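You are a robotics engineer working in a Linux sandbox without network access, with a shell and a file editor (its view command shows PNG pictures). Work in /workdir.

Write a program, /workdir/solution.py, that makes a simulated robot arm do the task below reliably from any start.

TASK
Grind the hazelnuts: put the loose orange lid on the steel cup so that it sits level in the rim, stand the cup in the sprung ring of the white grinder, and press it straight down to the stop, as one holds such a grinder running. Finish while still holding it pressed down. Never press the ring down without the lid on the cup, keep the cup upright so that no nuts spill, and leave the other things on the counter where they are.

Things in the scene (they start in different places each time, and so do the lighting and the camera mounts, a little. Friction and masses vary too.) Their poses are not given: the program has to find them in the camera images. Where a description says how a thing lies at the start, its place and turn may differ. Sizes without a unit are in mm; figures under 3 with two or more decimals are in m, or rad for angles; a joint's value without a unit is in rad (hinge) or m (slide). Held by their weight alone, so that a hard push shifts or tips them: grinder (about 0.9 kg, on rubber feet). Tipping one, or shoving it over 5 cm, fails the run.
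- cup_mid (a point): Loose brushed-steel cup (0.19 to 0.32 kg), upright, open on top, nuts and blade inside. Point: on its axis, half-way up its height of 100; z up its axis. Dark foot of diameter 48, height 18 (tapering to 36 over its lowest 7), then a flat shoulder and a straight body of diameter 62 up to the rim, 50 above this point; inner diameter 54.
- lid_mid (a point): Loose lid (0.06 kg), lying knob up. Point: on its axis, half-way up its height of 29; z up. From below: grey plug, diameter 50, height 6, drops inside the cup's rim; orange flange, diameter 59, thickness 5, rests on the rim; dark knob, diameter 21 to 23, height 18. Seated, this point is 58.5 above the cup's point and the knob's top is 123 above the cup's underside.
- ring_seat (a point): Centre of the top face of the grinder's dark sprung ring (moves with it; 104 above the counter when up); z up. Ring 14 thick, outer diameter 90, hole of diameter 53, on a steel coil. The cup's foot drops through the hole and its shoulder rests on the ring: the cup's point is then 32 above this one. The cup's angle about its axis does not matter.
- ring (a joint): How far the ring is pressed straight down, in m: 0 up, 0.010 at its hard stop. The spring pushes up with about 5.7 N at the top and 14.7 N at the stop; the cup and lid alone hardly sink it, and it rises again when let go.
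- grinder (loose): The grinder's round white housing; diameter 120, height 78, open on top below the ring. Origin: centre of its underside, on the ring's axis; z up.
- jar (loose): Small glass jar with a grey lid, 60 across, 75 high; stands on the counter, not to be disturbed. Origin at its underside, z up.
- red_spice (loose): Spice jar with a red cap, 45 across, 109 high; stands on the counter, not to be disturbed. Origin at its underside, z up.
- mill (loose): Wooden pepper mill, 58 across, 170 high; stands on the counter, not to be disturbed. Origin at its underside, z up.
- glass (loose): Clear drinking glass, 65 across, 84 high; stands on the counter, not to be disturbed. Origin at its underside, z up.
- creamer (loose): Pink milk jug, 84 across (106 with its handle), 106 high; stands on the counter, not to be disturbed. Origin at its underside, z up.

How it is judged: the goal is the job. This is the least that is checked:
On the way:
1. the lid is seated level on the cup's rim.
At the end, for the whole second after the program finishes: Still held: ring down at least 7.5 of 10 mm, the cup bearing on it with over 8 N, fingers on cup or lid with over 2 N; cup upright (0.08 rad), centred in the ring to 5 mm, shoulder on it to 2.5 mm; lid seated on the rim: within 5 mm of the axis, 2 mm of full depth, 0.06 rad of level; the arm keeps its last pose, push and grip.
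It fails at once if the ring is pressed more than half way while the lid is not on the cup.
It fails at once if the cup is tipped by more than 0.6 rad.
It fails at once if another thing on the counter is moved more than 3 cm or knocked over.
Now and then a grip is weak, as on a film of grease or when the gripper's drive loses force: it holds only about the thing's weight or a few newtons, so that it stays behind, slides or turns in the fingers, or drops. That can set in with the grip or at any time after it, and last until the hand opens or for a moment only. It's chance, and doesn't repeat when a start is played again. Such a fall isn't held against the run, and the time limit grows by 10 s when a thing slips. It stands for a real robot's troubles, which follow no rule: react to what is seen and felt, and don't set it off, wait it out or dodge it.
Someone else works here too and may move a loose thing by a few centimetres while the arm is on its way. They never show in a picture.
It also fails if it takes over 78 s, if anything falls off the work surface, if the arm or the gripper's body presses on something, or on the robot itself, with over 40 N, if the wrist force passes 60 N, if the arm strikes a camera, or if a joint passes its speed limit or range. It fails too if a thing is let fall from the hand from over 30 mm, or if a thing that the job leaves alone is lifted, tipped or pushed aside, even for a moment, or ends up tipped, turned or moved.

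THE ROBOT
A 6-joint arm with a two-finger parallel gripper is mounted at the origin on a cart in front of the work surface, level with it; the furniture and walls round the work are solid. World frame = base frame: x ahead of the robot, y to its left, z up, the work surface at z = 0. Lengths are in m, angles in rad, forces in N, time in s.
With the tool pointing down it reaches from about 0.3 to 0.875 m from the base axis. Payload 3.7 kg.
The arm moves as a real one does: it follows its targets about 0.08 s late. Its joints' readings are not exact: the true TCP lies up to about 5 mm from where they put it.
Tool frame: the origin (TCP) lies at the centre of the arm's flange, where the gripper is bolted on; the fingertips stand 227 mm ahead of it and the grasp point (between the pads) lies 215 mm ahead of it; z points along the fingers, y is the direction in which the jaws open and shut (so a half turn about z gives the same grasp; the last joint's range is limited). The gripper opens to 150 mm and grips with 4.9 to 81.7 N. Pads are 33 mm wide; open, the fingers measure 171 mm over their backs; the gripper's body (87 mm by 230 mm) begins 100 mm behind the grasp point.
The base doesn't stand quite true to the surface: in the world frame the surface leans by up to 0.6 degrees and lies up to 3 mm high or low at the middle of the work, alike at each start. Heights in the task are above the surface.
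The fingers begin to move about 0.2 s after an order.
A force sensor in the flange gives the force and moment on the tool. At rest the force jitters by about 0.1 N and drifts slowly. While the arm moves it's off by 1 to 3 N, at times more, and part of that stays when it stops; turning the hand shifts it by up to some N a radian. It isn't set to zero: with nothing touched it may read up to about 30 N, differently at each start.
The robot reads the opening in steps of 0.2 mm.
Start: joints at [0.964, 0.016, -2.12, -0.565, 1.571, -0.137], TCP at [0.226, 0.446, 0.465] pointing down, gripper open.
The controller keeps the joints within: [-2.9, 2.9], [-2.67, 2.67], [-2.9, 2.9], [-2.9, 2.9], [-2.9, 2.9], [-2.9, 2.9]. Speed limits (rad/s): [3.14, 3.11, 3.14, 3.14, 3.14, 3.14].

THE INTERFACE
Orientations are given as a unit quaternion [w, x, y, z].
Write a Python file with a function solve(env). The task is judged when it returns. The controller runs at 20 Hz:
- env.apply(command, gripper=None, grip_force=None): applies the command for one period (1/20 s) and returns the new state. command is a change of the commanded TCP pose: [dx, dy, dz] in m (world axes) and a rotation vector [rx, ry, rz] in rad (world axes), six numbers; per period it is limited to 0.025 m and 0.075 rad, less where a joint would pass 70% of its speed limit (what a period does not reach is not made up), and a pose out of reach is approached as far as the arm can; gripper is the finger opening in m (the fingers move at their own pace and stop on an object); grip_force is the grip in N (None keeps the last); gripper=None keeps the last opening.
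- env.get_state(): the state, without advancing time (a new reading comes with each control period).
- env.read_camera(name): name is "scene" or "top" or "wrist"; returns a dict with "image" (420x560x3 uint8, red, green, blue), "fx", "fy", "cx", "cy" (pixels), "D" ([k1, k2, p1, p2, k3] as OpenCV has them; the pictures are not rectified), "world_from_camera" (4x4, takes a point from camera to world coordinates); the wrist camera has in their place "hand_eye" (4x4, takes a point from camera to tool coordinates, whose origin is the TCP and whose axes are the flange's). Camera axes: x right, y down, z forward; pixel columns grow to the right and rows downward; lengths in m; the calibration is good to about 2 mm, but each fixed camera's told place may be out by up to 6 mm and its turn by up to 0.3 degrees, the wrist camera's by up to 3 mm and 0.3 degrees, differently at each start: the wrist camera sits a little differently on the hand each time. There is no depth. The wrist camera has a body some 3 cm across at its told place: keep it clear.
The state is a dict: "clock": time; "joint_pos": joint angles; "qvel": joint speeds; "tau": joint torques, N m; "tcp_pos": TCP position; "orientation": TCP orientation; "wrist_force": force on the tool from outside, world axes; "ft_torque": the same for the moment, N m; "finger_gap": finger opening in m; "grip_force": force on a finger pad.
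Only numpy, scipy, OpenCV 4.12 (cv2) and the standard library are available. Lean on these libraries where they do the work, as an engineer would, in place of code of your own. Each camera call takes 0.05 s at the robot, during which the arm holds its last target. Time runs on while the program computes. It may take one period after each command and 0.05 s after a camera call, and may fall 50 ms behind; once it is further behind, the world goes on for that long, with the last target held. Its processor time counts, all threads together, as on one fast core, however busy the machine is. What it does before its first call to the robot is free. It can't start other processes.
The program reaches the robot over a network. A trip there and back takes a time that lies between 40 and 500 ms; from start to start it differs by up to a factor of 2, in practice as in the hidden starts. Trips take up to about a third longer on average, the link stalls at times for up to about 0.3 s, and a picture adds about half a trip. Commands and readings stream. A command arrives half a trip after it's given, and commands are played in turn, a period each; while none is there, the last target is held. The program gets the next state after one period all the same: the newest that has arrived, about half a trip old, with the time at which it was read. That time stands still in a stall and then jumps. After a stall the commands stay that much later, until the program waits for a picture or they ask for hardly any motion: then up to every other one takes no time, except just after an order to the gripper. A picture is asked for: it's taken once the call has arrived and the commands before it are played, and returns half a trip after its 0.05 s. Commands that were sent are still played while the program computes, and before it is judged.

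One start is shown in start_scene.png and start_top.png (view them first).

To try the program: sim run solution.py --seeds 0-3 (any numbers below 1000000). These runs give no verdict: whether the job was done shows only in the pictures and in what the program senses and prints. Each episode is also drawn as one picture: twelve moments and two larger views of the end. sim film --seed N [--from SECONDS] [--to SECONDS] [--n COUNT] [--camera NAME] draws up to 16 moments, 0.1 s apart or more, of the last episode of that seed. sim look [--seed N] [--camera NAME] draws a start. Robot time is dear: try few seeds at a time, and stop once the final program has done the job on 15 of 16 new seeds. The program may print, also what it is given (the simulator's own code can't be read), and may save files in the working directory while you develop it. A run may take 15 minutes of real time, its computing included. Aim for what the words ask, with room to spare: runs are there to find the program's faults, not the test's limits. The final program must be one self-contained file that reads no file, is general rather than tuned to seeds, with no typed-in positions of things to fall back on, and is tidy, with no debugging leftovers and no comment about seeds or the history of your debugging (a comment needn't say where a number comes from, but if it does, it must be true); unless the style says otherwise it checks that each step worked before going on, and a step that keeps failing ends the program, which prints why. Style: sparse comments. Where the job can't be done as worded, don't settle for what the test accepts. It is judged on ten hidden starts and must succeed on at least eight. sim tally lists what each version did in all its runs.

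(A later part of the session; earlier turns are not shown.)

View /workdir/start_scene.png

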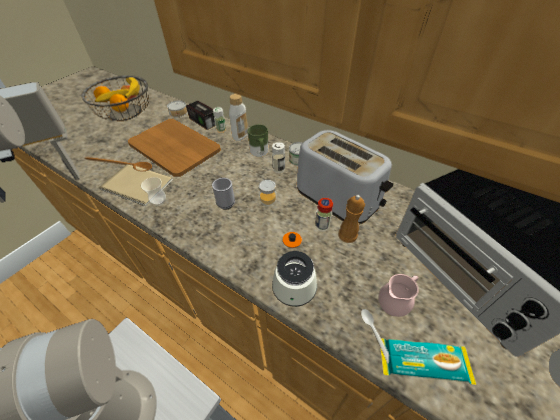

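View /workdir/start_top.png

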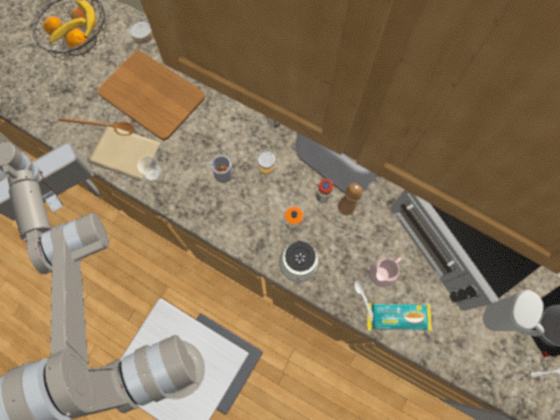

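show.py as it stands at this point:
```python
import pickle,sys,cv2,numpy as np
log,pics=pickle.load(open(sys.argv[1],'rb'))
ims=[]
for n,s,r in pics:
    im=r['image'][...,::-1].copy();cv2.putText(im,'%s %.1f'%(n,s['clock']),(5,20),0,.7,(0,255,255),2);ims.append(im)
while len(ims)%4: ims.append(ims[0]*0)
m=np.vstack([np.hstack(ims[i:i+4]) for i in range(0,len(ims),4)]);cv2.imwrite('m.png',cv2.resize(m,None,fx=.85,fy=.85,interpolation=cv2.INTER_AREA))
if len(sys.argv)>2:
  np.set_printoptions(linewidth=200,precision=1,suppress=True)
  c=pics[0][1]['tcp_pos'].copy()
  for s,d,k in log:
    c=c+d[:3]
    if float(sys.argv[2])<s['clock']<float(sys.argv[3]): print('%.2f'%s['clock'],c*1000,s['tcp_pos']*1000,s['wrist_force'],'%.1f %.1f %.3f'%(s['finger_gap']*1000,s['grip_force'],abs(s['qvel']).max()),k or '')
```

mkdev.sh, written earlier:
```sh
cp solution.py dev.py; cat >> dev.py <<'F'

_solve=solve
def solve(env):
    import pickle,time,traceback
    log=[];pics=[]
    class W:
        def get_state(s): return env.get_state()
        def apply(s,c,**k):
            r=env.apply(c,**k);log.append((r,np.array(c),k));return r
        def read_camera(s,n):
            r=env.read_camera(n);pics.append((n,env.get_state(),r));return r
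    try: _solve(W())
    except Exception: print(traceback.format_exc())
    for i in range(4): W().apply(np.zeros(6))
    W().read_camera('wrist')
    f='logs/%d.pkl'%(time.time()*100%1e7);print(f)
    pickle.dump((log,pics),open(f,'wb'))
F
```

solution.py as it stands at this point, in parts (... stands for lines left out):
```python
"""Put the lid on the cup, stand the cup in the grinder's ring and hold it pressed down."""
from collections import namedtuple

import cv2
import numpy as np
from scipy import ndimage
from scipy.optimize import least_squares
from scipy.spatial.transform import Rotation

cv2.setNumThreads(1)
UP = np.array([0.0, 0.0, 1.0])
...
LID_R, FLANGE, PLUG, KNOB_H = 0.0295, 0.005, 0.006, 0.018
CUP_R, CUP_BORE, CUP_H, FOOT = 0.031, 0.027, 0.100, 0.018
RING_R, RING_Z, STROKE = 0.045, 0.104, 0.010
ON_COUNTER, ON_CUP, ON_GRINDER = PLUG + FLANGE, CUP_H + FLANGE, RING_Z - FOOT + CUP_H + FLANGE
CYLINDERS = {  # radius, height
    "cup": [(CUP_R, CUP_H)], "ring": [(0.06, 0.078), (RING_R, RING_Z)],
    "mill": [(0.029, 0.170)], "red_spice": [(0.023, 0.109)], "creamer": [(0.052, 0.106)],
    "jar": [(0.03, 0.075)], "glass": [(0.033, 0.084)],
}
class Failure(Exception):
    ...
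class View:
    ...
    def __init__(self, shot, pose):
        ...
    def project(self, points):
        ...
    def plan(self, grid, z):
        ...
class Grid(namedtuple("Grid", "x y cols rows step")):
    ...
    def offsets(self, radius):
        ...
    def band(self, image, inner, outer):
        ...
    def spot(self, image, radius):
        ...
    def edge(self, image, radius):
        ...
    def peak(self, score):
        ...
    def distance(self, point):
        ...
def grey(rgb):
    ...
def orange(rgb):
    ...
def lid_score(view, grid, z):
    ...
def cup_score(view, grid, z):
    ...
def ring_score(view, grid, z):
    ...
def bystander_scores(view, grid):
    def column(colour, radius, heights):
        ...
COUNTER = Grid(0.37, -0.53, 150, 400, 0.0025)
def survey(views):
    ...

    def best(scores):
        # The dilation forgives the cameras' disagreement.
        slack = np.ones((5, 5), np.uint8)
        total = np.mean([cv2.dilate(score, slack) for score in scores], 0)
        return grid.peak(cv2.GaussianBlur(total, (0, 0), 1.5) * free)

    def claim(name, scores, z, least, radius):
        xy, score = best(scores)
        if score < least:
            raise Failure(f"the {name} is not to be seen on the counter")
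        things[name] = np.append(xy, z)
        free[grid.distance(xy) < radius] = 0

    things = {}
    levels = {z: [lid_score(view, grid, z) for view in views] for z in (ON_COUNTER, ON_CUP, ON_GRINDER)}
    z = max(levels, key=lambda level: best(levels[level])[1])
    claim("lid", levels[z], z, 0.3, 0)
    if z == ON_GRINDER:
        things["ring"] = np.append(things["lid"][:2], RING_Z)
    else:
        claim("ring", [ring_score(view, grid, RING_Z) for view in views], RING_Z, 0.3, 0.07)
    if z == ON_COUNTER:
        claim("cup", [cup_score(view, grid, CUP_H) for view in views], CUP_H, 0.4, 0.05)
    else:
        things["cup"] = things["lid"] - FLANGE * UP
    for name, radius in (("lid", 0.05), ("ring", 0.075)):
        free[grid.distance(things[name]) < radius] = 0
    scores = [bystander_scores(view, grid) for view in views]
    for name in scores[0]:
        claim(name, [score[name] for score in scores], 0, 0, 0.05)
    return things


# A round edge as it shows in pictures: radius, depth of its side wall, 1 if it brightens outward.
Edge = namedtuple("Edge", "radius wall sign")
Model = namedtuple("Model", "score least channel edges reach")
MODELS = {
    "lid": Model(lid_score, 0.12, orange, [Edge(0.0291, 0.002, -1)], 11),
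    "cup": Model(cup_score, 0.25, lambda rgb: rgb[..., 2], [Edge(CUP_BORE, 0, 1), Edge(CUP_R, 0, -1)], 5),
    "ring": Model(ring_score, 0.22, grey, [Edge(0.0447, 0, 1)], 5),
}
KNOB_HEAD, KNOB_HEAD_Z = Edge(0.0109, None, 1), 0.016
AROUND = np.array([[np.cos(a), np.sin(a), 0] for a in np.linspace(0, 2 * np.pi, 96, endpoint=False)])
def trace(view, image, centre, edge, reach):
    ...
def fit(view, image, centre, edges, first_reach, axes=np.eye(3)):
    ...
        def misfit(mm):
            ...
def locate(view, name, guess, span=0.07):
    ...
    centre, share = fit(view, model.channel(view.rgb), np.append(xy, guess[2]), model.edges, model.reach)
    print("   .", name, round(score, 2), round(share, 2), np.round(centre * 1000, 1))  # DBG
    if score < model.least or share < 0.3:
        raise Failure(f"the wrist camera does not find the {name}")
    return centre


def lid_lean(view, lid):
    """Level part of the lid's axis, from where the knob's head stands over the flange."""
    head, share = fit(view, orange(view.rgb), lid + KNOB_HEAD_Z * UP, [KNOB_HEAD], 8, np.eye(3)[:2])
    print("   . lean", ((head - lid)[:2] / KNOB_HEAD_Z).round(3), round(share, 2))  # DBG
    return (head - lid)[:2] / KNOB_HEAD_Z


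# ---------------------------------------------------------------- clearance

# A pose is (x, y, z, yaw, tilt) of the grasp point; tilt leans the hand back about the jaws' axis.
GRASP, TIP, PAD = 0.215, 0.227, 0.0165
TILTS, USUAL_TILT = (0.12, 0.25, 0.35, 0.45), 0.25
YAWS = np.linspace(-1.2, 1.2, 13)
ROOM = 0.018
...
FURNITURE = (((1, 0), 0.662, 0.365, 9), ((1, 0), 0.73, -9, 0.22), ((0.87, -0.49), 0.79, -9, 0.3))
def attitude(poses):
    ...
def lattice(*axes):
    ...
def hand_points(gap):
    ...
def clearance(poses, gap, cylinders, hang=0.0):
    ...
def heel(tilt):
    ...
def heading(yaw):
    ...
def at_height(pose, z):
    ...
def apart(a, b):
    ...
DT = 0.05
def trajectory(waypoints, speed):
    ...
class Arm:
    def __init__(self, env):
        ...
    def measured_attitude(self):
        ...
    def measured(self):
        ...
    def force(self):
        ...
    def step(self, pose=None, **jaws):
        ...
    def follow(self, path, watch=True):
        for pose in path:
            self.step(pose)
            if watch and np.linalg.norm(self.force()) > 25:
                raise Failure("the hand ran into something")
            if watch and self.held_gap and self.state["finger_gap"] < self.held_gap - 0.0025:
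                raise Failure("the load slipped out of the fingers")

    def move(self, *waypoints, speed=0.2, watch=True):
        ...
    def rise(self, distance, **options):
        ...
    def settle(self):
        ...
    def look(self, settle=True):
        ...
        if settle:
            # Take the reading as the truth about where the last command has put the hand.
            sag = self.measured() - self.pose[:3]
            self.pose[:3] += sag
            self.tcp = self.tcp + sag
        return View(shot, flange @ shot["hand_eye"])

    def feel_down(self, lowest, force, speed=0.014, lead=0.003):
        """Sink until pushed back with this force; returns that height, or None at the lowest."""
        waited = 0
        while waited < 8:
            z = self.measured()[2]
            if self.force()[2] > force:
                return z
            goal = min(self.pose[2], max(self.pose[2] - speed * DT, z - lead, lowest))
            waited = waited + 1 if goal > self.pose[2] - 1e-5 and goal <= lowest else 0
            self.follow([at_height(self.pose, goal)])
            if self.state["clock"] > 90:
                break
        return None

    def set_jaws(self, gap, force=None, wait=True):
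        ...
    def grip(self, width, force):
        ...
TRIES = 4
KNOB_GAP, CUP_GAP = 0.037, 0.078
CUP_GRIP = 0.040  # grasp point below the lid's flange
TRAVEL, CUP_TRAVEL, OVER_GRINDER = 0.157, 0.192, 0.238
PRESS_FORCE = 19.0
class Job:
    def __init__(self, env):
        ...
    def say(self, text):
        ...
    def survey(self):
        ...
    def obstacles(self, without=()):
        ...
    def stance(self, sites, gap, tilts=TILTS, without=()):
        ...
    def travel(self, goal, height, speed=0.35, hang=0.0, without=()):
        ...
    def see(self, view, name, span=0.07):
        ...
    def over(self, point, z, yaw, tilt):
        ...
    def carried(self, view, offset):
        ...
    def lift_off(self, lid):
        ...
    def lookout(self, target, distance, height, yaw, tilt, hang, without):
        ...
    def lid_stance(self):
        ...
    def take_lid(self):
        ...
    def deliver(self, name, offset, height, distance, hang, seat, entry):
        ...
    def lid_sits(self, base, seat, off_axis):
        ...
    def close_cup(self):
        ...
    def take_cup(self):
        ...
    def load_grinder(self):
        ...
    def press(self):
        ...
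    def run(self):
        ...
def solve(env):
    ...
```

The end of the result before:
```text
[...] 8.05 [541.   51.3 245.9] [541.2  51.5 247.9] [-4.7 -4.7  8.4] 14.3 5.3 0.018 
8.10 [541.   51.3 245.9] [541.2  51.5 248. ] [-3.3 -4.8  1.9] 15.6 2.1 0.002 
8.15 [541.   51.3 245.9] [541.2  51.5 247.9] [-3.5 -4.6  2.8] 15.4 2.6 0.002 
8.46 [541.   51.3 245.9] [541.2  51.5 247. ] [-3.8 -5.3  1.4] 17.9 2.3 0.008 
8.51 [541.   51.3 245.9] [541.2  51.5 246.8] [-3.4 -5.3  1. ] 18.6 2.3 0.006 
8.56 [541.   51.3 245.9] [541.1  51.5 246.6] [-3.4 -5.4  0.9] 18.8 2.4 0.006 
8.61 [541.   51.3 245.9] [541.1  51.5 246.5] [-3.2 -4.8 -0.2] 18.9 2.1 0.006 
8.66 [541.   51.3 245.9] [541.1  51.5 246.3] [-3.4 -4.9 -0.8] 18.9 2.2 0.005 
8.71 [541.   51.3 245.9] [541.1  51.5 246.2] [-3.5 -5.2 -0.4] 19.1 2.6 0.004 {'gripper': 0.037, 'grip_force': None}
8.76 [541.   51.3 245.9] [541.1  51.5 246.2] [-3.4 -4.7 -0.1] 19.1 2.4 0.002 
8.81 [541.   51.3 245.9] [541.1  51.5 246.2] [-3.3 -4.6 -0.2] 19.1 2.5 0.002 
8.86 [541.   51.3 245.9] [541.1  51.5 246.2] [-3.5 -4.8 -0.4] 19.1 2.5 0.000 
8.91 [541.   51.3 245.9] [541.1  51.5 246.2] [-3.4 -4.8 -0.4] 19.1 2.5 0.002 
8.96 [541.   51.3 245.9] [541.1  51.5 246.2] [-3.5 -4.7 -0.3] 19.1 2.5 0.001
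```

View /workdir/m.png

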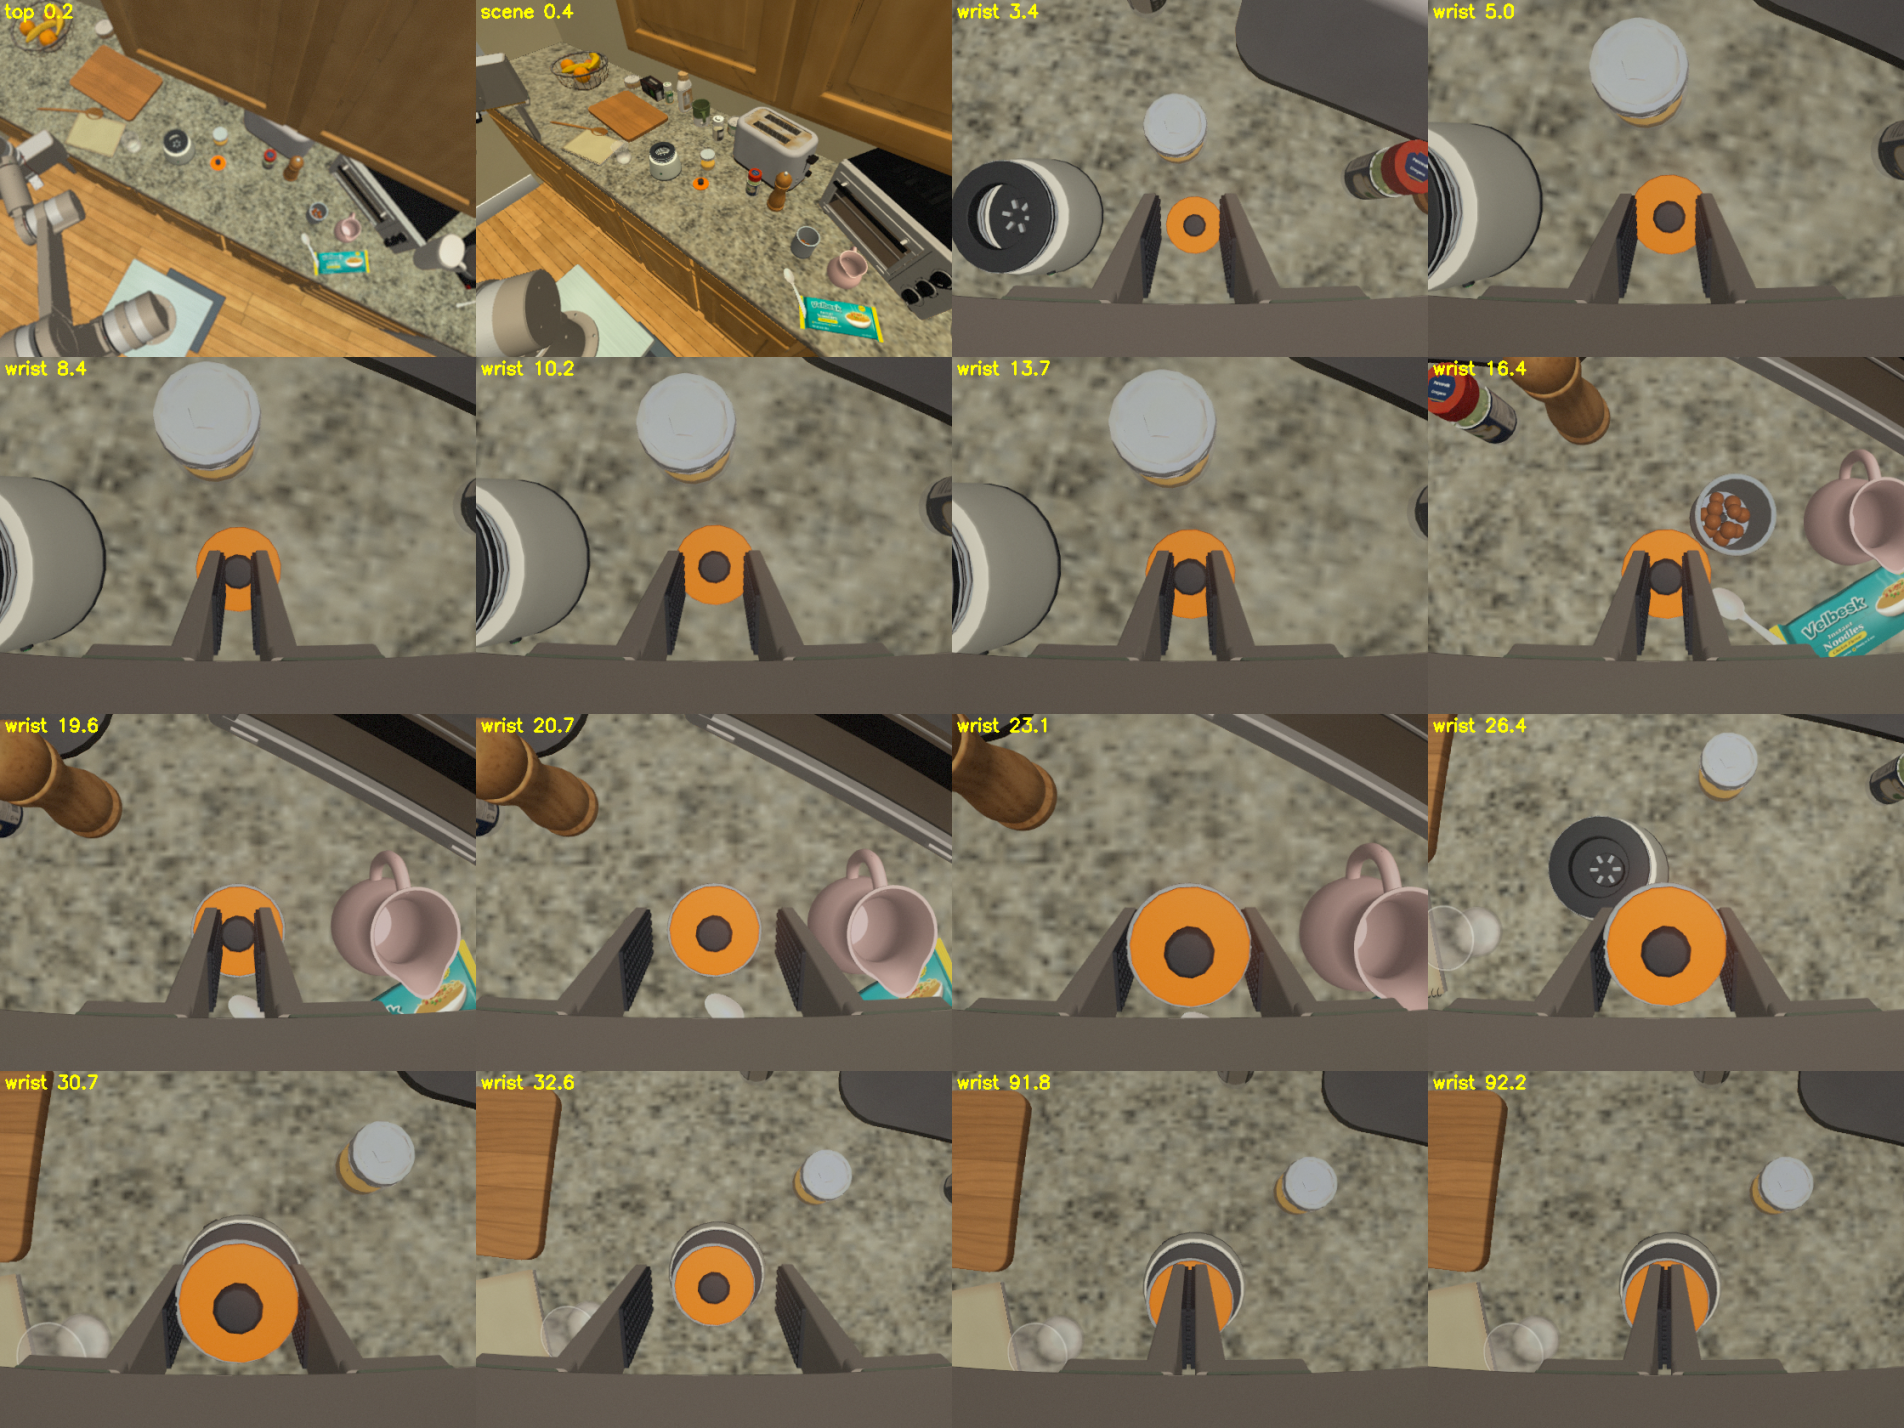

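```bash
cd /workdir; python3 - <<'E'
s=open('solution.py').read()

# survey
a=s.index('    def claim(');b=s.index('# A round edge')
s=s[:a]+'''    def claim(name, scores, z, least, radius):
        xy, score = best(scores)
        if score > least:
            things[name] = np.append(xy, z)
            free[grid.distance(xy) < radius] = 0

    things = {}
    levels = {z: [lid_score(view, grid, z) for view in views] for z in (ON_COUNTER, ON_CUP, ON_GRINDER)}
    level = max(levels, key=lambda z: best(levels[z])[1])
    claim("lid", levels[level], level, 0.3, 0)
    claim("ring", [ring_score(view, grid, RING_Z) for view in views], RING_Z, 0.4, 0.07)
    claim("cup", [cup_score(view, grid, CUP_H) for view in views], CUP_H, 0.5, 0.05)
    if "lid" in things and level != ON_COUNTER:
        # A raised lid hides what it lies on.
        things.setdefault("cup", things["lid"] - FLANGE * UP)
        things.setdefault("ring", np.append(things["lid"][:2], RING_Z))
    for name, radius in (("lid", 0.05), ("cup", 0.05), ("ring", 0.075)):
        if name not in things:
            raise Failure(f"the {name} is not to be seen standing on the counter")
        free[grid.distance(things[name]) < radius] = 0
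    scores = [bystander_scores(view, grid) for view in views]
    for name in scores[0]:
        claim(name, [score[name] for score in scores], 0, -np.inf, 0.05)
    return things


'''+s[b:]

a=s.index('def lid_lean');b=s.index('# ---------------------------------------------------------------- clearance')
s=s[:a]+'''def lid_lean(view, lid):
    """Level part of the lid's axis, from where the knob's head stands over the flange; NaN if unseen."""
    head, share = fit(view, orange(view.rgb), lid + KNOB_HEAD_Z * UP, [KNOB_HEAD], 8, np.eye(3)[:2])
    print("   . lean", ((head - lid)[:2] / KNOB_HEAD_Z).round(3), round(share, 2))  # DBG
    return (head - lid)[:2] / KNOB_HEAD_Z if share > 0.18 else np.full(2, np.nan)


'''+s[b:]

a=s.index('    def feel_down');
s=s[:a]+'''    def feel_down(self, lowest, force):
        """Sink until pushed back with this force; returns that height, or None if nothing is met."""
        waited = 0
        while waited < 16:
            z = self.measured()[2]
            if self.force()[2] > force:
                return z
            # Staying just ahead of the last reading bounds the push, however late that reading is.
            goal = min(self.pose[2], max(self.pose[2] - 0.01 * DT, z - 0.0033, lowest))
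            waited = waited + 1 if self.pose[2] - goal < 2e-5 else 0
            self.follow([at_height(self.pose, goal)])
        return None

    def push_down(self, force, depth):
        """Servo to a purely vertical force, going at most this deep; True once it is steady."""
        start = self.pose[:3].copy()
        steady = 0
        for _ in range(160):
            clock, error = self.state["clock"], self.force() - force * UP
            point = self.pose[:3] + np.clip(3e-5 * error, -0.0004, 0.0004) * (steady < 1)
            point = np.clip(point, start - [0.003, 0.003, depth], start + 0.003)
            self.step(np.r_[point, self.pose[3:]])
            while self.state["clock"] == clock:
                self.step()
            steady = steady + 1 if abs(error[2]) < 2 else 0
            if steady == 12:
                return True
        return False

    def set_jaws(self, gap, wait=True):
        self.gap, self.held_gap = gap, None
        self.step(gripper=gap, grip_force=20)
        if not wait:
            return
        for _ in range(50):
            if abs(self.state["finger_gap"] - gap) < 0.003:
                return
            self.step()
        raise Failure("the fingers do not reach their opening")

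    def grip(self, width, force):
        """Close on a thing of this width; True if the fingers stop on it and squeeze."""
        start = self.state["finger_gap"]
        self.step(gripper=0.0, grip_force=force)
        readings = {}
        for _ in range(40):
            self.step()
            readings[self.state["clock"]] = self.state["finger_gap"]
            last = list(readings.values())[-4:]
            if len(last) == 4 and np.ptp(last) < 0.0005 and last[-1] < start - 0.003:
                break
        self.gap = self.held_gap = self.state["finger_gap"]
        return abs(self.gap - width) < 0.004 and self.state["grip_force"] > force / 2


# ---------------------------------------------------------------- the job

TRIES = 4
KNOB_GAP, CUP_GAP = 0.037, 0.078
# Heights of the grasp point: below the flange on the cup, above the flange when hovering, in transit.
CUP_GRIP, HOVER = 0.040, 0.048
TRAVEL, CUP_TRAVEL = 0.157, 0.192
LEVEL = 0.05
PRESS_FORCE = 21.0


class Job:
    def __init__(self, env):
        self.env = env
        self.arm = Arm(env)
        self.home = self.arm.pose.copy()
        self.things = {}
        self.taken_from = {}
        self.floor = 0.0  # the counter's height as the wrist camera last saw it
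        self.side_bias = 0.0  # where the wrist camera sees the middle of the jaws
        self.offset = None  # the carried lid's point, in tool axes about the grasp point

    def say(self, text):
        print(f"{self.arm.state['clock']:5.1f} s  {text}")

    def obstacles(self, without=None):
        return [(*self.things[name][:2], radius, self.floor + top)
                for name, parts in CYLINDERS.items() if name != without for radius, top in parts]

    def stance(self, sites, gap, tilts=TILTS, without=None):
        """One tilt, and a yaw for each site (point, lowest z, highest z), that leave the hand most room."""
        options = []
        for tilt in tilts:
            yaws, rooms, worth = [], [], -0.02 * abs(tilt - USUAL_TILT)
            for point, low, high in sites:
                poses = np.array([[*point[:2], z, yaw, tilt] for yaw in YAWS for z in np.linspace(low, high, 3)])
                others = [c for c in self.obstacles(without) if apart(np.array(c), point) > 0.03]
                room = clearance(poses, gap, others).reshape(len(YAWS), -1).min(1)
                merit = np.minimum(room, ROOM) + np.minimum(room, 0.006) - 0.003 * np.abs(YAWS)
                yaws.append(YAWS[merit.argmax()])
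                rooms.append(room[merit.argmax()])
                worth += merit.max()
            options.append((worth, min(rooms), tilt, yaws[0]))
        _, room, tilt, yaw = max(options)
        print("   . stance", round(room, 3), round(tilt, 2), round(yaw, 1))  # DBG
        if room < -0.004:
            raise Failure("there is no room for the hand")
        return yaw, tilt

    def travel(self, goal, top, speed=0.33, hang=0.0, without=None):
        """Up, across and down, keeping toward the counter's front where the straight way is tight."""
        start = self.arm.pose
        if apart(start, goal) < 0.012 and np.allclose(start[3:], goal[3:]):
            return self.arm.move(goal)
        a, b = at_height(start, max(top, start[2])), at_height(goal, max(top, goal[2]))
        routes = []
        for lane in (np.inf, 0.58, 0.55, 0.52, 0.48):
            vias = [np.r_[min(pose[0], lane), pose[1:]] for pose in (a, b)]
            path = trajectory([start, a, *vias, b, goal], speed)
            room = clearance(path[::2], self.arm.gap, self.obstacles(without), hang).min()
            routes.append((max(0, 0.012 - room) + 0.0001 * len(path), path, lane, room))
            if room > 0.012:
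                break
        _, path, lane, room = min(routes, key=lambda route: route[0])
        print("   . route", lane, round(room, 3), len(path))  # DBG
        self.arm.follow(path)

    def see(self, view, name):
        """Update a thing's place; returns how far it is from where it was thought to be."""
        before = self.things[name]
        self.things[name] = locate(view, name, before)
        return apart(self.things[name], before)

    def see_load(self, view):
        """Update where the carried lid sits in the hand; it may have slid down."""
        turn, hand = attitude(self.arm.pose), self.arm.measured()
        for slide in (0, 0.025, 0.05):
            with suppress(Failure):
                lid = locate(view, "lid", hand + turn.apply(self.offset) - slide * UP, 0.025)
                self.things["lid"], self.offset = lid, turn.inv().apply(lid - hand)
                return lid
        raise Failure("the load is not in the hand")

    def over(self, point, z, yaw, tilt):
        """The pose that centres the jaws on a point seen by the wrist camera."""
        return np.r_[point[:2] - self.side_bias * heading(yaw - np.pi / 2)[:2], z, yaw, tilt]

    def hover_height(self):
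        return max(self.floor + TRAVEL, self.things["lid"][2] + HOVER)

    def hover(self, yaw, tilt):
        z = self.hover_height()
        self.travel(self.over(self.things["lid"], z, yaw, tilt), z, without="cup")

    def pick(self, name, width, force):
        """Grip, lift a little and see that the lid came along; if not, it is lowered again."""
        arm, lid = self.arm, self.things["lid"]
        self.taken_from[name] = lid
        self.offset = attitude(arm.pose).inv().apply(lid - arm.pose[:3])
        if not arm.grip(width, force):
            self.say(f"poor grip on the {name}: {arm.gap * 1000:.0f} mm, {arm.state['grip_force']:.0f} N")
            return False
        gripped_at = arm.pose[2]
        arm.rise(0.012, speed=0.06, watch=False)
        risen = self.see_load(arm.look())[2] - lid[2]
        lag = arm.pose[2] - gripped_at - risen
        if lag < 0.004 and arm.state["grip_force"] > force / 2 and abs(arm.state["finger_gap"] - arm.gap) < 0.002:
            self.say(f"{name} in hand")
            return True
        self.say(f"weak grip on the {name}: {lag * 1000:.0f} mm behind, {arm.state['grip_force']:.0f} N")
        arm.rise(-max(0, risen - 0.001), speed=0.06, watch=False)
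        self.things["lid"] = lid
        return False

    def lookout(self, target, distance, z, yaw, tilt, hang, without):
        """A pose beside the target, and well inside the counter, from which the load does not hide it."""
        turns = np.linspace(-1.3, 1.3, 7)
        poses = np.array([np.r_[(target - distance * heading(yaw + turn))[:2], z, yaw, tilt] for turn in turns])
        room = clearance(poses, self.arm.gap, self.obstacles(without), hang)
        way = np.linalg.norm(poses[:, :2] - self.arm.pose[:2], axis=1)
        overhang = np.maximum(0, COUNTER.x + 0.06 - poses[:, 0])
        return poses[np.argmin(way + 30 * np.maximum(0, 0.012 - room) + 10 * overhang + 0.06 * np.abs(turns))]

    def deliver(self, name, height, distance, hang, seat, entry):
        """Carry the load to the cup or ring and lower it until the lid's point is `seat` above it."""
        arm = self.arm
        without = "cup" if name == "ring" else None
        for _ in range(TRIES):
            target, top = self.things[name], self.floor + height
            low = target[2] + seat - attitude(arm.pose).apply(self.offset)[2]
            yaw, tilt = self.stance([(target, low, top)], CUP_GAP, [arm.pose[4]], "cup")
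            self.travel(self.lookout(target, distance, top, yaw, tilt, hang, without), top, 0.28, hang, without)
            view = arm.look()
            turned = lid_lean(view, self.see_load(view)) @ heading(yaw)[:2]
            if self.see(view, name) > 0.03:
                self.say(f"the {name} has moved")
                continue
            if abs(turned) > 0.035:
                self.say(f"the load has turned {turned:.2f} rad in the fingers")
                tilt += np.clip(turned, -0.2, 0.2)
            target = self.things[name]
            self.floor = target[2] - CYLINDERS[name][-1][1]
            seated = np.r_[target + seat * UP - attitude([0, 0, 0, yaw, tilt]).apply(self.offset), yaw, tilt]
            above = at_height(seated, seated[2] + entry + 0.005)
            across = max(arm.pose[2], above[2] + 0.006)
            arm.move(at_height(arm.pose, across), at_height(above, across), above, speed=0.15)
            arm.settle()
            touch = arm.feel_down(seated[2] - 0.005, 2.5 if name == "cup" else 4.5)
            print("   . touch", touch and round((touch - seated[2]) * 1000, 1), arm.force().round(1))  # DBG
            if touch is not None:
                arm.move(at_height(arm.pose, touch))
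            high = self.see_load(arm.look(settle=False))[2] - target[2] - seat
            print("   . seat", np.round((self.things["lid"] - target - seat * UP) * 1000, 1), arm.force().round(1))  # DBG
            # A load that slides in a weak grip is seated without being felt.
            slid = attitude(arm.pose).apply(self.offset)[2] - (target[2] + seat - seated[2])
            if abs(high) < 0.0035 and (touch is not None or slid > 0.002):
                return arm.set_jaws(CUP_GAP)
            self.say(f"it did not go into the {name}")
            arm.move(at_height(arm.pose, max(arm.pose[2], self.floor + height)), speed=0.1)
        raise Failure(f"the load does not go into the {name}")

    def lid_is_level(self):
        view = self.arm.look()
        self.see(view, "lid")
        lean = np.linalg.norm(lid_lean(view, self.things["lid"]))
        self.say(f"the lid leans {lean:.3f} rad")
        return lean < LEVEL

    def lid_stance(self):
        lid, cup, top = self.things["lid"], self.things["cup"], self.hover_height()
        return self.stance([(lid, lid[2] + 0.017, top), (cup, self.floor + ON_CUP + 0.017, top)], KNOB_GAP)

    def take_lid(self):
        arm = self.arm
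        arm.set_jaws(KNOB_GAP, wait=False)
        self.hover(*self.lid_stance())
        self.see(arm.look(), "lid")
        if abs(self.things["lid"][2] - ON_COUNTER) < 0.012:
            self.floor = self.things["lid"][2] - ON_COUNTER
        yaw, tilt = self.lid_stance()
        for _ in range(TRIES + 1):
            lid, below = self.things["lid"], heel(tilt)[1]
            self.travel(self.over(lid, lid[2] + KNOB_H + 0.012 + below, yaw, tilt), self.hover_height())
            if self.see(arm.look(), "lid") > 0.006:
                self.say("the lid has moved")
                yaw, tilt = self.lid_stance()
                continue
            lid = self.things["lid"]
            arm.move(self.over(lid, lid[2] + below + 0.007, yaw, tilt), speed=0.1)
            arm.settle()
            touch = arm.feel_down(lid[2] + below - 0.006, 2.0)
            print("   . touch", touch and round((touch - lid[2] - below) * 1000, 1))  # DBG
            if touch is not None:
                arm.move(at_height(arm.pose, touch + 0.0018), watch=False)
            if self.pick("lid", 0.021, 25):
                self.side_bias = np.clip(self.offset[1], -0.004, 0.004)
                return
            arm.set_jaws(KNOB_GAP)
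        raise Failure("the lid cannot be picked up")

    def cup_stance(self):
        lid, top = self.things["lid"], self.floor + CUP_TRAVEL
        sites = [(lid, lid[2] - CUP_GRIP, top), (self.things["ring"], self.floor + ON_GRINDER - CUP_GRIP, top)]
        return self.stance(sites, CUP_GAP, TILTS[1:], "cup")

    def close_cup(self):
        if apart(self.things["lid"], self.things["cup"]) < 0.03:
            self.arm.set_jaws(CUP_GAP, wait=False)
            self.hover(*self.cup_stance())
            if self.lid_is_level():
                self.things["cup"] = self.things["lid"] - FLANGE * UP
                return
        for _ in range(TRIES):
            self.take_lid()
            self.deliver("cup", TRAVEL, distance=0.07, hang=0.028, seat=FLANGE, entry=PLUG)
            if self.lid_is_level():
                error = self.things["lid"] - self.things["cup"] - FLANGE * UP
                self.say(f"lid on the cup, {np.round(error * 1000, 1)} mm from its seat")
                if np.abs(error).max() < 0.004:
                    return
        raise Failure("the lid does not sit level on the cup")

    def take_cup(self):
        arm = self.arm
        for _ in range(TRIES + 1):
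            yaw, tilt = self.cup_stance()
            if apart(arm.pose, self.things["lid"]) > 0.008 or not np.allclose(arm.pose[3:], [yaw, tilt]):
                self.hover(yaw, tilt)
                if self.see(arm.look(), "lid") > 0.006:
                    continue
            lid = self.things["lid"]
            grip = self.over(lid, lid[2] - CUP_GRIP, yaw, tilt)
            arm.move(at_height(grip, max(arm.pose[2] - 0.01, grip[2])), grip, speed=0.15)
            if self.pick("cup", 2 * CUP_R, 45):
                return
            arm.set_jaws(CUP_GAP)
            if not self.lid_is_level():
                raise Failure("the lid has come off its seat")
        raise Failure("the cup cannot be picked up")

    def cup_in_ring(self):
        lid, ring = self.things["lid"], self.things["ring"]
        return apart(lid, ring) < 0.02 and abs(lid[2] - ring[2] - (ON_GRINDER - RING_Z)) < 0.01

    def load_grinder(self):
        if not self.cup_in_ring():
            self.take_cup()
            self.deliver("ring", CUP_TRAVEL, distance=0.088, hang=ON_CUP - CUP_GRIP,
                         seat=ON_GRINDER - RING_Z, entry=FOOT)

    def press(self):
        arm, lid = self.arm, self.things["lid"]
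        yaw, tilt = self.stance([(lid, lid[2] + 0.02, lid[2] + HOVER)], 0.0, without="cup")
        self.hover(yaw, tilt)
        if not (self.lid_is_level() and self.cup_in_ring()):
            raise Failure("the closed cup does not stand in the ring")
        lid = self.things["lid"]
        self.say(f"cup in the ring, its lid {apart(lid, self.things['ring']) * 1000:.1f} mm off the axis")
        arm.set_jaws(0.0)
        behind, below = heel(tilt)
        knob = lid[2] + KNOB_H + below
        arm.move(self.over(lid + (behind - 0.002) * heading(yaw), knob + 0.006, yaw, tilt), speed=0.1)
        arm.settle()
        if arm.feel_down(knob - 0.008, 2.0) is None:
            raise Failure("the fingers miss the knob")
        steady = arm.push_down(PRESS_FORCE, STROKE + 0.008)
        shift = locate(arm.look(settle=False), "lid", lid - STROKE * UP, 0.025) - lid
        self.say(f"pressing with {arm.force().round(1)} N, lid moved by {np.round(shift * 1000, 1)} mm")
        if not steady or abs(shift[2] + STROKE) > 0.0025 or np.linalg.norm(shift[:2]) > 0.006:
            raise Failure("the ring is not held at its stop")

    def put_back(self):
        arm = self.arm
        name = "cup" if arm.state["finger_gap"] > LID_R + CUP_R else "lid"
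        self.see_load(arm.look())
        spot = np.r_[self.taken_from[name] - attitude(arm.pose).apply(self.offset), arm.pose[3:]]
        top = spot[2] + RING_Z + 0.022
        self.travel(at_height(spot, spot[2] + 0.008), top, 0.25, without="cup")
        arm.settle()
        arm.feel_down(spot[2] - 0.003, 2.0)
        self.things["lid"] = self.taken_from[name]
        arm.set_jaws(arm.state["finger_gap"] + 0.016)

    def withdraw(self):
        """Set down whatever is still held and clear the fixed cameras' view."""
        arm = self.arm
        holding, arm.held_gap = arm.held_gap, None
        arm.rise(0.005, watch=False)
        arm.settle()
        if holding and arm.state["finger_gap"] > 0.015:
            self.put_back()
        if not np.allclose(arm.pose[:2], self.home[:2], atol=0.01):
            self.travel(self.home, self.hover_height(), without="cup")
        arm.settle()

    def attempt(self):
        shots = [self.env.read_camera(name) for name in ("top", "scene")]
        self.things = survey([View(shot, shot["world_from_camera"]) for shot in shots])
        print({k: np.round(v, 3).tolist() for k, v in self.things.items()})  # DBG
        self.close_cup()
        self.load_grinder()
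        self.press()

    def run(self):
        for _ in range(TRIES):
            try:
                return self.attempt()
            except Failure as failure:
                self.say(failure)
                if self.things:
                    self.withdraw()
        raise Failure("too many failed attempts")


def solve(env):
    job = Job(env)
    try:
        job.run()
        job.say("done: holding the cup pressed down")
    except Failure as failure:
        job.say(f"giving up: {failure}")
'''
s=s.replace("from collections import namedtuple\n","from collections import namedtuple\nfrom contextlib import suppress\n")
s=s.replace("np.linalg.norm(self.force()) > 25","np.linalg.norm(self.force()) > 30")
open('solution.py','w').write(s)
E
sh mkdev.sh; sim run dev.py --seeds 17,21,27,28 2>&1 || true
```

```text
seed 17: ran (33.54 s, 0.38 s of it while the program computed)
  peaks (forces smoothed over 0.04 s; joint_speed as a share of its limit): {'wrist_N': 20.52, 'joint_speed': 0.49}
  printed:
    {'lid': [0.482, 0.25, 0.011], 'ring': [0.562, -0.013, 0.104], 'cup': [0.438, -0.158, 0.1], 'mill': [0.69, -0.228, 0.0], 'red_spice': [0.685, -0.115, 0.0], 'creamer': [0.558, -0.455, 0.0], 'jar': [0.708, 0.162, 0.0], 'glass': [0.54, 0.402, 0.0]}
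       . stance 0.048 0.25 0.0
       . route inf 0.089 45
       . lid 0.6 0.85 [479.6 245.8  10. ]
       . stance 0.048 0.25 0.0
       . lid 0.52 0.58 [480.2 245.8   9.9]
       . touch -1.2
       . lid 0.26 0.65 [482.  245.5  22.7]
      9.0 s  lid in hand
       . stance 0.082 0.25 0.0
       . route inf 0.029 43
       . lid 0.27 0.65 [420.4 -90.  140.2]
       . lean [0.004 0.01 ] 0.32
       . cup 0.78 0.96 [ 437.9 -157.   102.4]
       . touch -0.4 [-0.7  0.8  2.5]
       . lid 0.26 0.66 [ 438.2 -157.2  106.5]
       . seat [ 0.2 -0.2 -1. ] [-0.6  1.2  3. ]
       . lid 0.61 1.0 [ 438.  -157.3  106.4]
       . lean [-0.009  0.004] 0.64
     15.9 s  the lid leans 0.010 rad
     15.9 s  lid on the cup, [ 0.1 -0.2 -1. ] mm from its seat
       . stance 0.053 0.25 0.0
       . lid 0.61 0.99 [ 437.9 -157.4  118.3]
     18.3 s  cup in hand
       . stance 0.053 0.25 0.0
       . route inf 0.023 27
       . lid 0.62 0.99 [482.2 -49.9 234. ]
       . lean [-0.014  0.003] 0.6
       . ring 0.64 0.91 [565.2 -11.3 105. ]
       . touch -0.1 [-1.6  0.3  6.6]
       . lid 0.63 0.99 [565.2 -11.1 191.7]
       . seat [-0.   0.2 -0.4] [1.1 1.2 6.5]
       . stance 0.05 0.25 0.0
       . lid 0.62 1.0 [564.9 -10.6 191.5]
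       . lean [-0.003  0.005] 0.64
     26.5 s  the lid leans 0.006 rad
     26.5 s  cup in the ring, its lid 0.8 mm off the axis
       . lid 0.21 0.58 [565.7 -10.8 181.6]
     31.8 s  pressing with [-3.3  0.1 19.9] N, lid moved by [ 0.8 -0.2 -9.9] mm
     31.8 s  done: holding the cup pressed down
    logs/2230806.pkl
seed 21: ran (33.12 s, 0.33 s of it while the program computed)
  peaks (forces smoothed over 0.04 s; joint_speed as a share of its limit): {'wrist_N': 20.41, 'joint_speed': 0.42}
  printed:
    {'lid': [0.473, 0.15, 0.011], 'ring': [0.572, -0.242, 0.104], 'cup': [0.57, -0.105, 0.1], 'mill': [0.695, -0.2, 0.0], 'red_spice': [0.678, -0.07, 0.0], 'creamer': [0.582, -0.38, 0.0], 'jar': [0.678, 0.137, 0.0], 'glass': [0.505, 0.385, 0.0]}
       . stance 0.045 0.25 0.0
       . route inf 0.116 45
       . lid 0.59 0.81 [464.  142.5   9.4]
       . stance 0.045 0.25 0.0
       . lid 0.5 0.58 [464.7 142.7   9.6]
       . touch -0.1
       . lid 0.25 0.66 [466.  141.7  22.1]
      8.7 s  lid in hand
       . stance 0.03 0.25 0.0
       . route inf 0.029 35
       . lid 0.24 0.66 [507.8 -76.1 138.6]
       . lean [0.    0.007] 0.32
       . cup 0.74 0.92 [ 564.6 -105.4  101.8]
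       . touch -2.3 [-0.6 -0.3  5.1]
       . lid 0.23 0.62 [ 563.5 -105.9  105.4]
       . seat [-1.1 -0.5 -1.3] [ 0.7 -0.5  3.8]
       . lid 0.59 1.0 [ 564.7 -105.9  105.2]
       . lean [-0.004  0.009] 0.65
     15.4 s  the lid leans 0.010 rad
     15.4 s  lid on the cup, [ 0.1 -0.5 -1.6] mm from its seat
       . stance 0.027 0.25 0.0
       . lid 0.62 1.0 [ 565.1 -105.9  117.5]
     17.8 s  cup in hand
       . stance 0.036 0.25 0.0
       . route inf 0.023 23
       . lid 0.63 1.0 [ 548.7 -158.4  232.7]
       . lean [-0.015  0.009] 0.61
       . ring 0.5 0.71 [ 568.6 -242.8  105.7]
       . touch -0.2 [-0.5  1.3  5.1]
       . lid 0.64 0.99 [ 568.5 -243.   192.2]
       . seat [-0.1 -0.1 -0.4] [0.7 0.1 5.8]
       . stance 0.047 0.25 0.0
       . lid 0.62 1.0 [ 568.4 -242.8  192.2]
       . lean [-0.005  0.006] 0.62
     25.9 s  the lid leans 0.008 rad
     25.9 s  cup in the ring, its lid 0.2 mm off the axis
       . lid 0.22 0.59 [ 569.4 -243.4  182.2]
     31.3 s  pressing with [-1.9  1.7 20.2] N, lid moved by [  1.   -0.5 -10. ] mm
     31.3 s  done: holding the cup pressed down
    logs/2231506.pkl
seed 27: ran (33.73 s, 0.38 s of it while the program computed)
  peaks (forces smoothed over 0.04 s; joint_speed as a share of its limit): {'wrist_N': 20.69, 'joint_speed': 0.57}; upsets: ['lid was moved 32 mm at 2.4 s']
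  printed:
    {'lid': [0.475, -0.143, 0.011], 'ring': [0.478, -0.025, 0.104], 'cup': [0.615, 0.325, 0.1], 'mill': [0.692, -0.218, 0.0], 'red_spice': [0.678, -0.078, 0.0], 'creamer': [0.565, -0.388, 0.0], 'jar': [0.705, 0.12, 0.0], 'glass': [0.528, 0.395, 0.0]}
       . stance 0.018 0.35 0.2
       . route inf 0.04 50
       . lid 0.38 0.58 [ 443.7 -125.8    8.4]
       . stance 0.018 0.35 0.8
       . route inf 0.018 30
       . lid 0.54 0.59 [ 444.9 -124.4    9.7]
       . touch 2.1
       . lid 0.24 0.59 [ 446.8 -125.9   22.6]
      9.0 s  lid in hand
       . stance 0.02 0.35 0.0
       . route inf 0.014 49
       . lid 0.23 0.6 [551.4 292.8 134.9]
       . lean [-0.     0.007] 0.68
       . cup 0.74 0.97 [611.9 323.3  96.3]
       . touch -1.1 [0.  0.6 2.6]
       . lid 0.23 0.59 [612.5 323.3  99.9]
       . seat [ 0.6 -0.  -1.5] [-1.4  0.5  4.8]
       . lid 0.62 1.0 [612.3 324.2  99.4]
       . lean [0.005 0.017] 1.0
     16.2 s  the lid leans 0.018 rad
     16.2 s  lid on the cup, [ 0.4  0.9 -1.9] mm from its seat
       . stance 0.023 0.35 0.0
       . lid 0.62 1.0 [612.7 325.1 112.1]
     18.5 s  cup in hand
       . stance 0.157 0.35 0.0
       . route inf 0.023 41
       . lid 0.63 1.0 [454.3  58.5 228.4]
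       . lean [0.002 0.016] 0.93
       . ring 0.44 0.68 [476.  -25.2 101.2]
       . touch 0.4 [-1.4  0.2  5.5]
       . lid 0.62 0.99 [475.6 -25.7 188.3]
       . seat [-0.4 -0.4  0.1] [0.9 0.8 6.1]
       . stance 0.14 0.25 0.0
       . route inf 0.031 18
       . lid 0.64 1.0 [475.1 -25.9 187.8]
       . lean [-0.006  0.007] 0.62
     27.1 s  the lid leans 0.010 rad
     27.1 s  cup in the ring, its lid 1.1 mm off the axis
       . lid 0.21 0.59 [475.8 -26.2 177.9]
     32.0 s  pressing with [-4.5  0.1 20. ] N, lid moved by [ 0.7 -0.2 -9.8] mm
     32.0 s  done: holding the cup pressed down
    logs/2231323.pkl
seed 28: ran (32.18 s, 0.17 s of it while the program computed)
  peaks (forces smoothed over 0.04 s; joint_speed as a share of its limit): {'wrist_N': 20.1, 'joint_speed': 0.3}
  printed:
    {'lid': [0.58, -0.05, 0.011], 'ring': [0.555, 0.292, 0.104], 'cup': [0.548, -0.173, 0.1], 'mill': [0.67, -0.22, 0.0], 'red_spice': [0.682, -0.083, 0.0], 'creamer': [0.578, -0.402, 0.0], 'jar': [0.628, 0.16, 0.0], 'glass': [0.432, 0.285, 0.0]}
       . stance 0.018 0.25 0.0
       . route inf 0.035 48
       . lid 0.56 0.85 [580.5 -53.5   9.5]
       . stance 0.018 0.25 0.0
       . lid 0.47 0.58 [580.3 -53.9   9.3]
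       . touch 1.9
       . lid 0.21 0.62 [581.4 -53.4  22.2]
      8.0 s  lid in hand
       . stance 0.068 0.25 0.0
       . route inf 0.029 24
       . lid 0.21 0.62 [ 529.8 -104.3  135.9]
       . lean [-0.006  0.008] 0.31
       . cup 0.78 0.96 [ 550.1 -174.   101. ]
       . touch -2.0 [-1.2  0.3  4.6]
       . lid 0.21 0.62 [ 550.  -174.1  103.9]
       . seat [-0.  -0.2 -2.1] [-0.5 -0.9  3.2]
       . lid 0.56 1.0 [ 549.9 -174.   103.6]
       . lean [-0.011  0.006] 0.64
     14.1 s  the lid leans 0.013 rad
     14.1 s  lid on the cup, [-0.2 -0.1 -2.4] mm from its seat
       . stance 0.06 0.25 0.0
       . lid 0.59 0.99 [ 549.7 -173.9  115.9]
     16.4 s  cup in hand
       . stance 0.06 0.25 0.0
       . route inf 0.023 48
       . lid 0.61 0.99 [497.6 225.9 232.6]
       . lean [-0.019  0.006] 0.6
       . ring 0.55 1.0 [559.5 292.5  99. ]
       . touch 0.6 [-0.3 -0.2  5.1]
       . lid 0.61 0.99 [559.6 292.7 186.2]
       . seat [0.  0.2 0.2] [1.4 0.4 6.1]
       . stance 0.056 0.25 0.0
       . lid 0.57 1.0 [559.4 292.9 185.9]
       . lean [-0.008  0.011] 0.62
     25.4 s  the lid leans 0.013 rad
     25.4 s  cup in the ring, its lid 0.5 mm off the axis
       . lid 0.18 0.57 [560.9 293.5 176.1]
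     30.4 s  pressing with [-2.2 -0.7 20. ] N, lid moved by [ 1.5  0.6 -9.8] mm
     30.4 s  done: holding the cup pressed down
    logs/2230660.pkl
seed 17 drawn, picture: /workdir/pics/film_28_17.png
seed 21 drawn, picture: /workdir/pics/film_28_21.png
seed 27 drawn, picture: /workdir/pics/film_28_27.png
seed 28 drawn, picture: /workdir/pics/film_28_28.png
4 run
```

View /workdir/pics/film_28_27.png

```bash
cd /workdir; python3 show.py logs/2231323.pkl 28 33 | awk 'NR%3==0'
```

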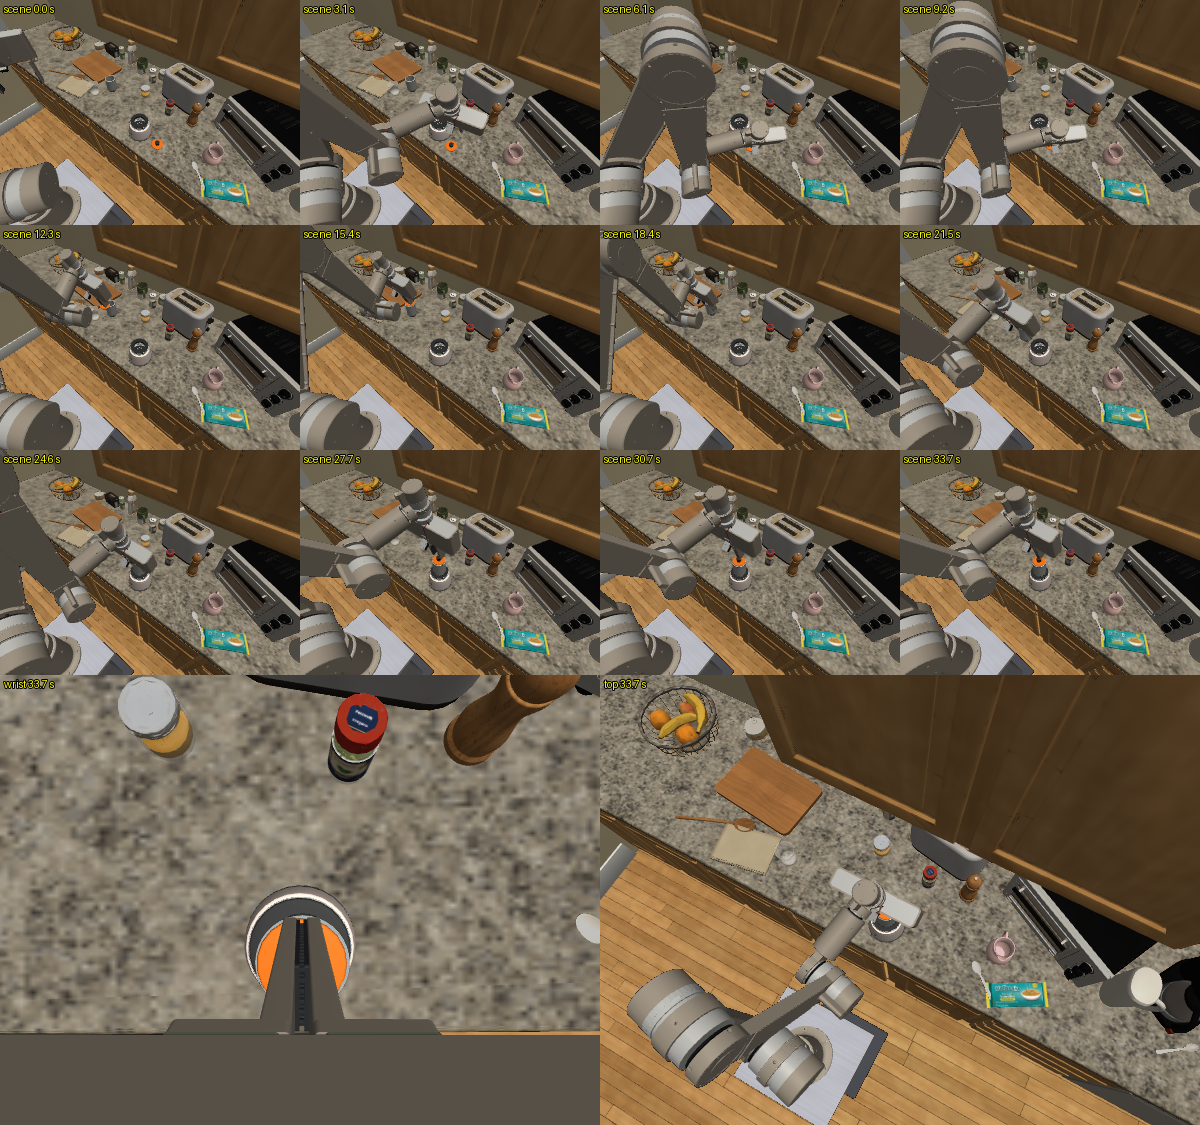

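```text
28.11 [429.1 -23.5 438.2] [422.1 -23.5 443.8] [-2.9 -2.   1.8] 0.5 0.0 0.046 
28.26 [432.9 -23.4 435.5] [427.8 -23.3 440.2] [-2.7 -2.2  1.3] 0.5 0.0 0.279 
28.41 [432.9 -23.4 435.5] [433.5 -23.3 434.5] [-2.9 -1.7  1.3] 0.5 0.0 0.039 
28.56 [432.9 -23.4 435.5] [433.4 -23.2 435. ] [-3.2 -1.7  1.3] 0.5 0.0 0.014 
28.70 [432.9 -23.4 435.5] [433.2 -23.2 435.8] [-2.9 -1.7  1.5] 0.5 0.0 0.006 
28.86 [432.9 -23.4 434. ] [433.1 -23.1 436.1] [-3.1 -2.   1.2] 0.5 0.0 0.017 
29.00 [432.9 -23.4 433. ] [433.  -23.1 436.2] [-3.3 -1.9  1.3] 0.5 0.0 0.046 
29.16 [432.9 -23.4 431.8] [432.9 -23.1 433.9] [-2.8 -2.6  1. ] 0.5 0.0 0.018 
29.31 [432.9 -23.4 430.3] [433.  -23.1 432.9] [-3.1 -2.   2. ] 0.5 0.0 0.046 
29.46 [432.8 -23.4 429. ] [433.1 -23.1 431.7] [-3.8 -2.1  5.8] 0.5 2.0 0.047 
29.61 [432.8 -23.4 427.8] [433.1 -23.1 430.3] [-3.2 -1.9  6.9] 0.5 2.7 0.039 
29.76 [432.7 -23.4 426.6] [433.1 -23.1 429.2] [-3.6 -1.9  8.2] 0.5 3.1 0.041 
29.90 [432.6 -23.4 425.4] [433.  -23.1 428.2] [-4.  -1.4  9. ] 0.5 3.5 0.039 
30.05 [432.5 -23.4 424.2] [433.  -23.1 427.2] [-4.5 -1.6 10. ] 0.5 4.0 0.041 
30.21 [432.3 -23.4 423.1] [432.9 -23.1 426.1] [-4.4 -1.8 10.2] 0.5 4.4 0.042 
30.35 [432.2 -23.4 422. ] [432.7 -23.1 425.3] [-5.  -1.8 11. ] 0.5 4.8 0.039 
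30.51 [432.  -23.4 421. ] [432.6 -23.  424.3] [-5.1 -2.  12.2] 0.5 5.2 0.039 
30.66 [431.8 -23.4 420.1] [432.5 -23.  423.5] [-4.6 -1.8 13.2] 0.5 5.6 0.035 
30.81 [431.6 -23.4 419.3] [432.3 -23.  422.8] [-4.6 -2.1 13.3] 0.5 5.9 0.030 
30.96 [431.5 -23.5 418.5] [432.2 -22.9 422.1] [-4.9 -1.8 15.4] 0.5 7.0 0.037 
31.11 [431.2 -23.5 417.9] [432.1 -22.9 422. ] [-6.9 -1.2 18.6] 0.5 8.7 0.030 
31.26 [430.8 -23.4 417.7] [432.  -22.9 421.9] [-7.5 -1.2 21. ] 0.5 9.8 0.019 
31.41 [430.8 -23.4 417.7] [431.7 -22.8 421.8] [-7.  -1.5 21.5] 0.5 10.2 0.007 
31.56 [430.8 -23.4 417.7] [431.6 -22.8 421.8] [-7.2 -1.7 21.6] 0.5 10.1 0.002 
31.71 [430.8 -23.4 417.7] [431.6 -22.8 421.8] [-7.2 -1.6 21.5] 0.5 10.1 0.001 
32.05 [430.8 -23.4 417.7] [431.6 -22.8 421.8] [-7.1 -1.6 21.6] 0.5 10.1 0.002 
32.20 [430.8 -23.4 417.7] [431.6 -22.8 421.8] [-7.2 -1.5 21.6] 0.5 10.1 0.001
```

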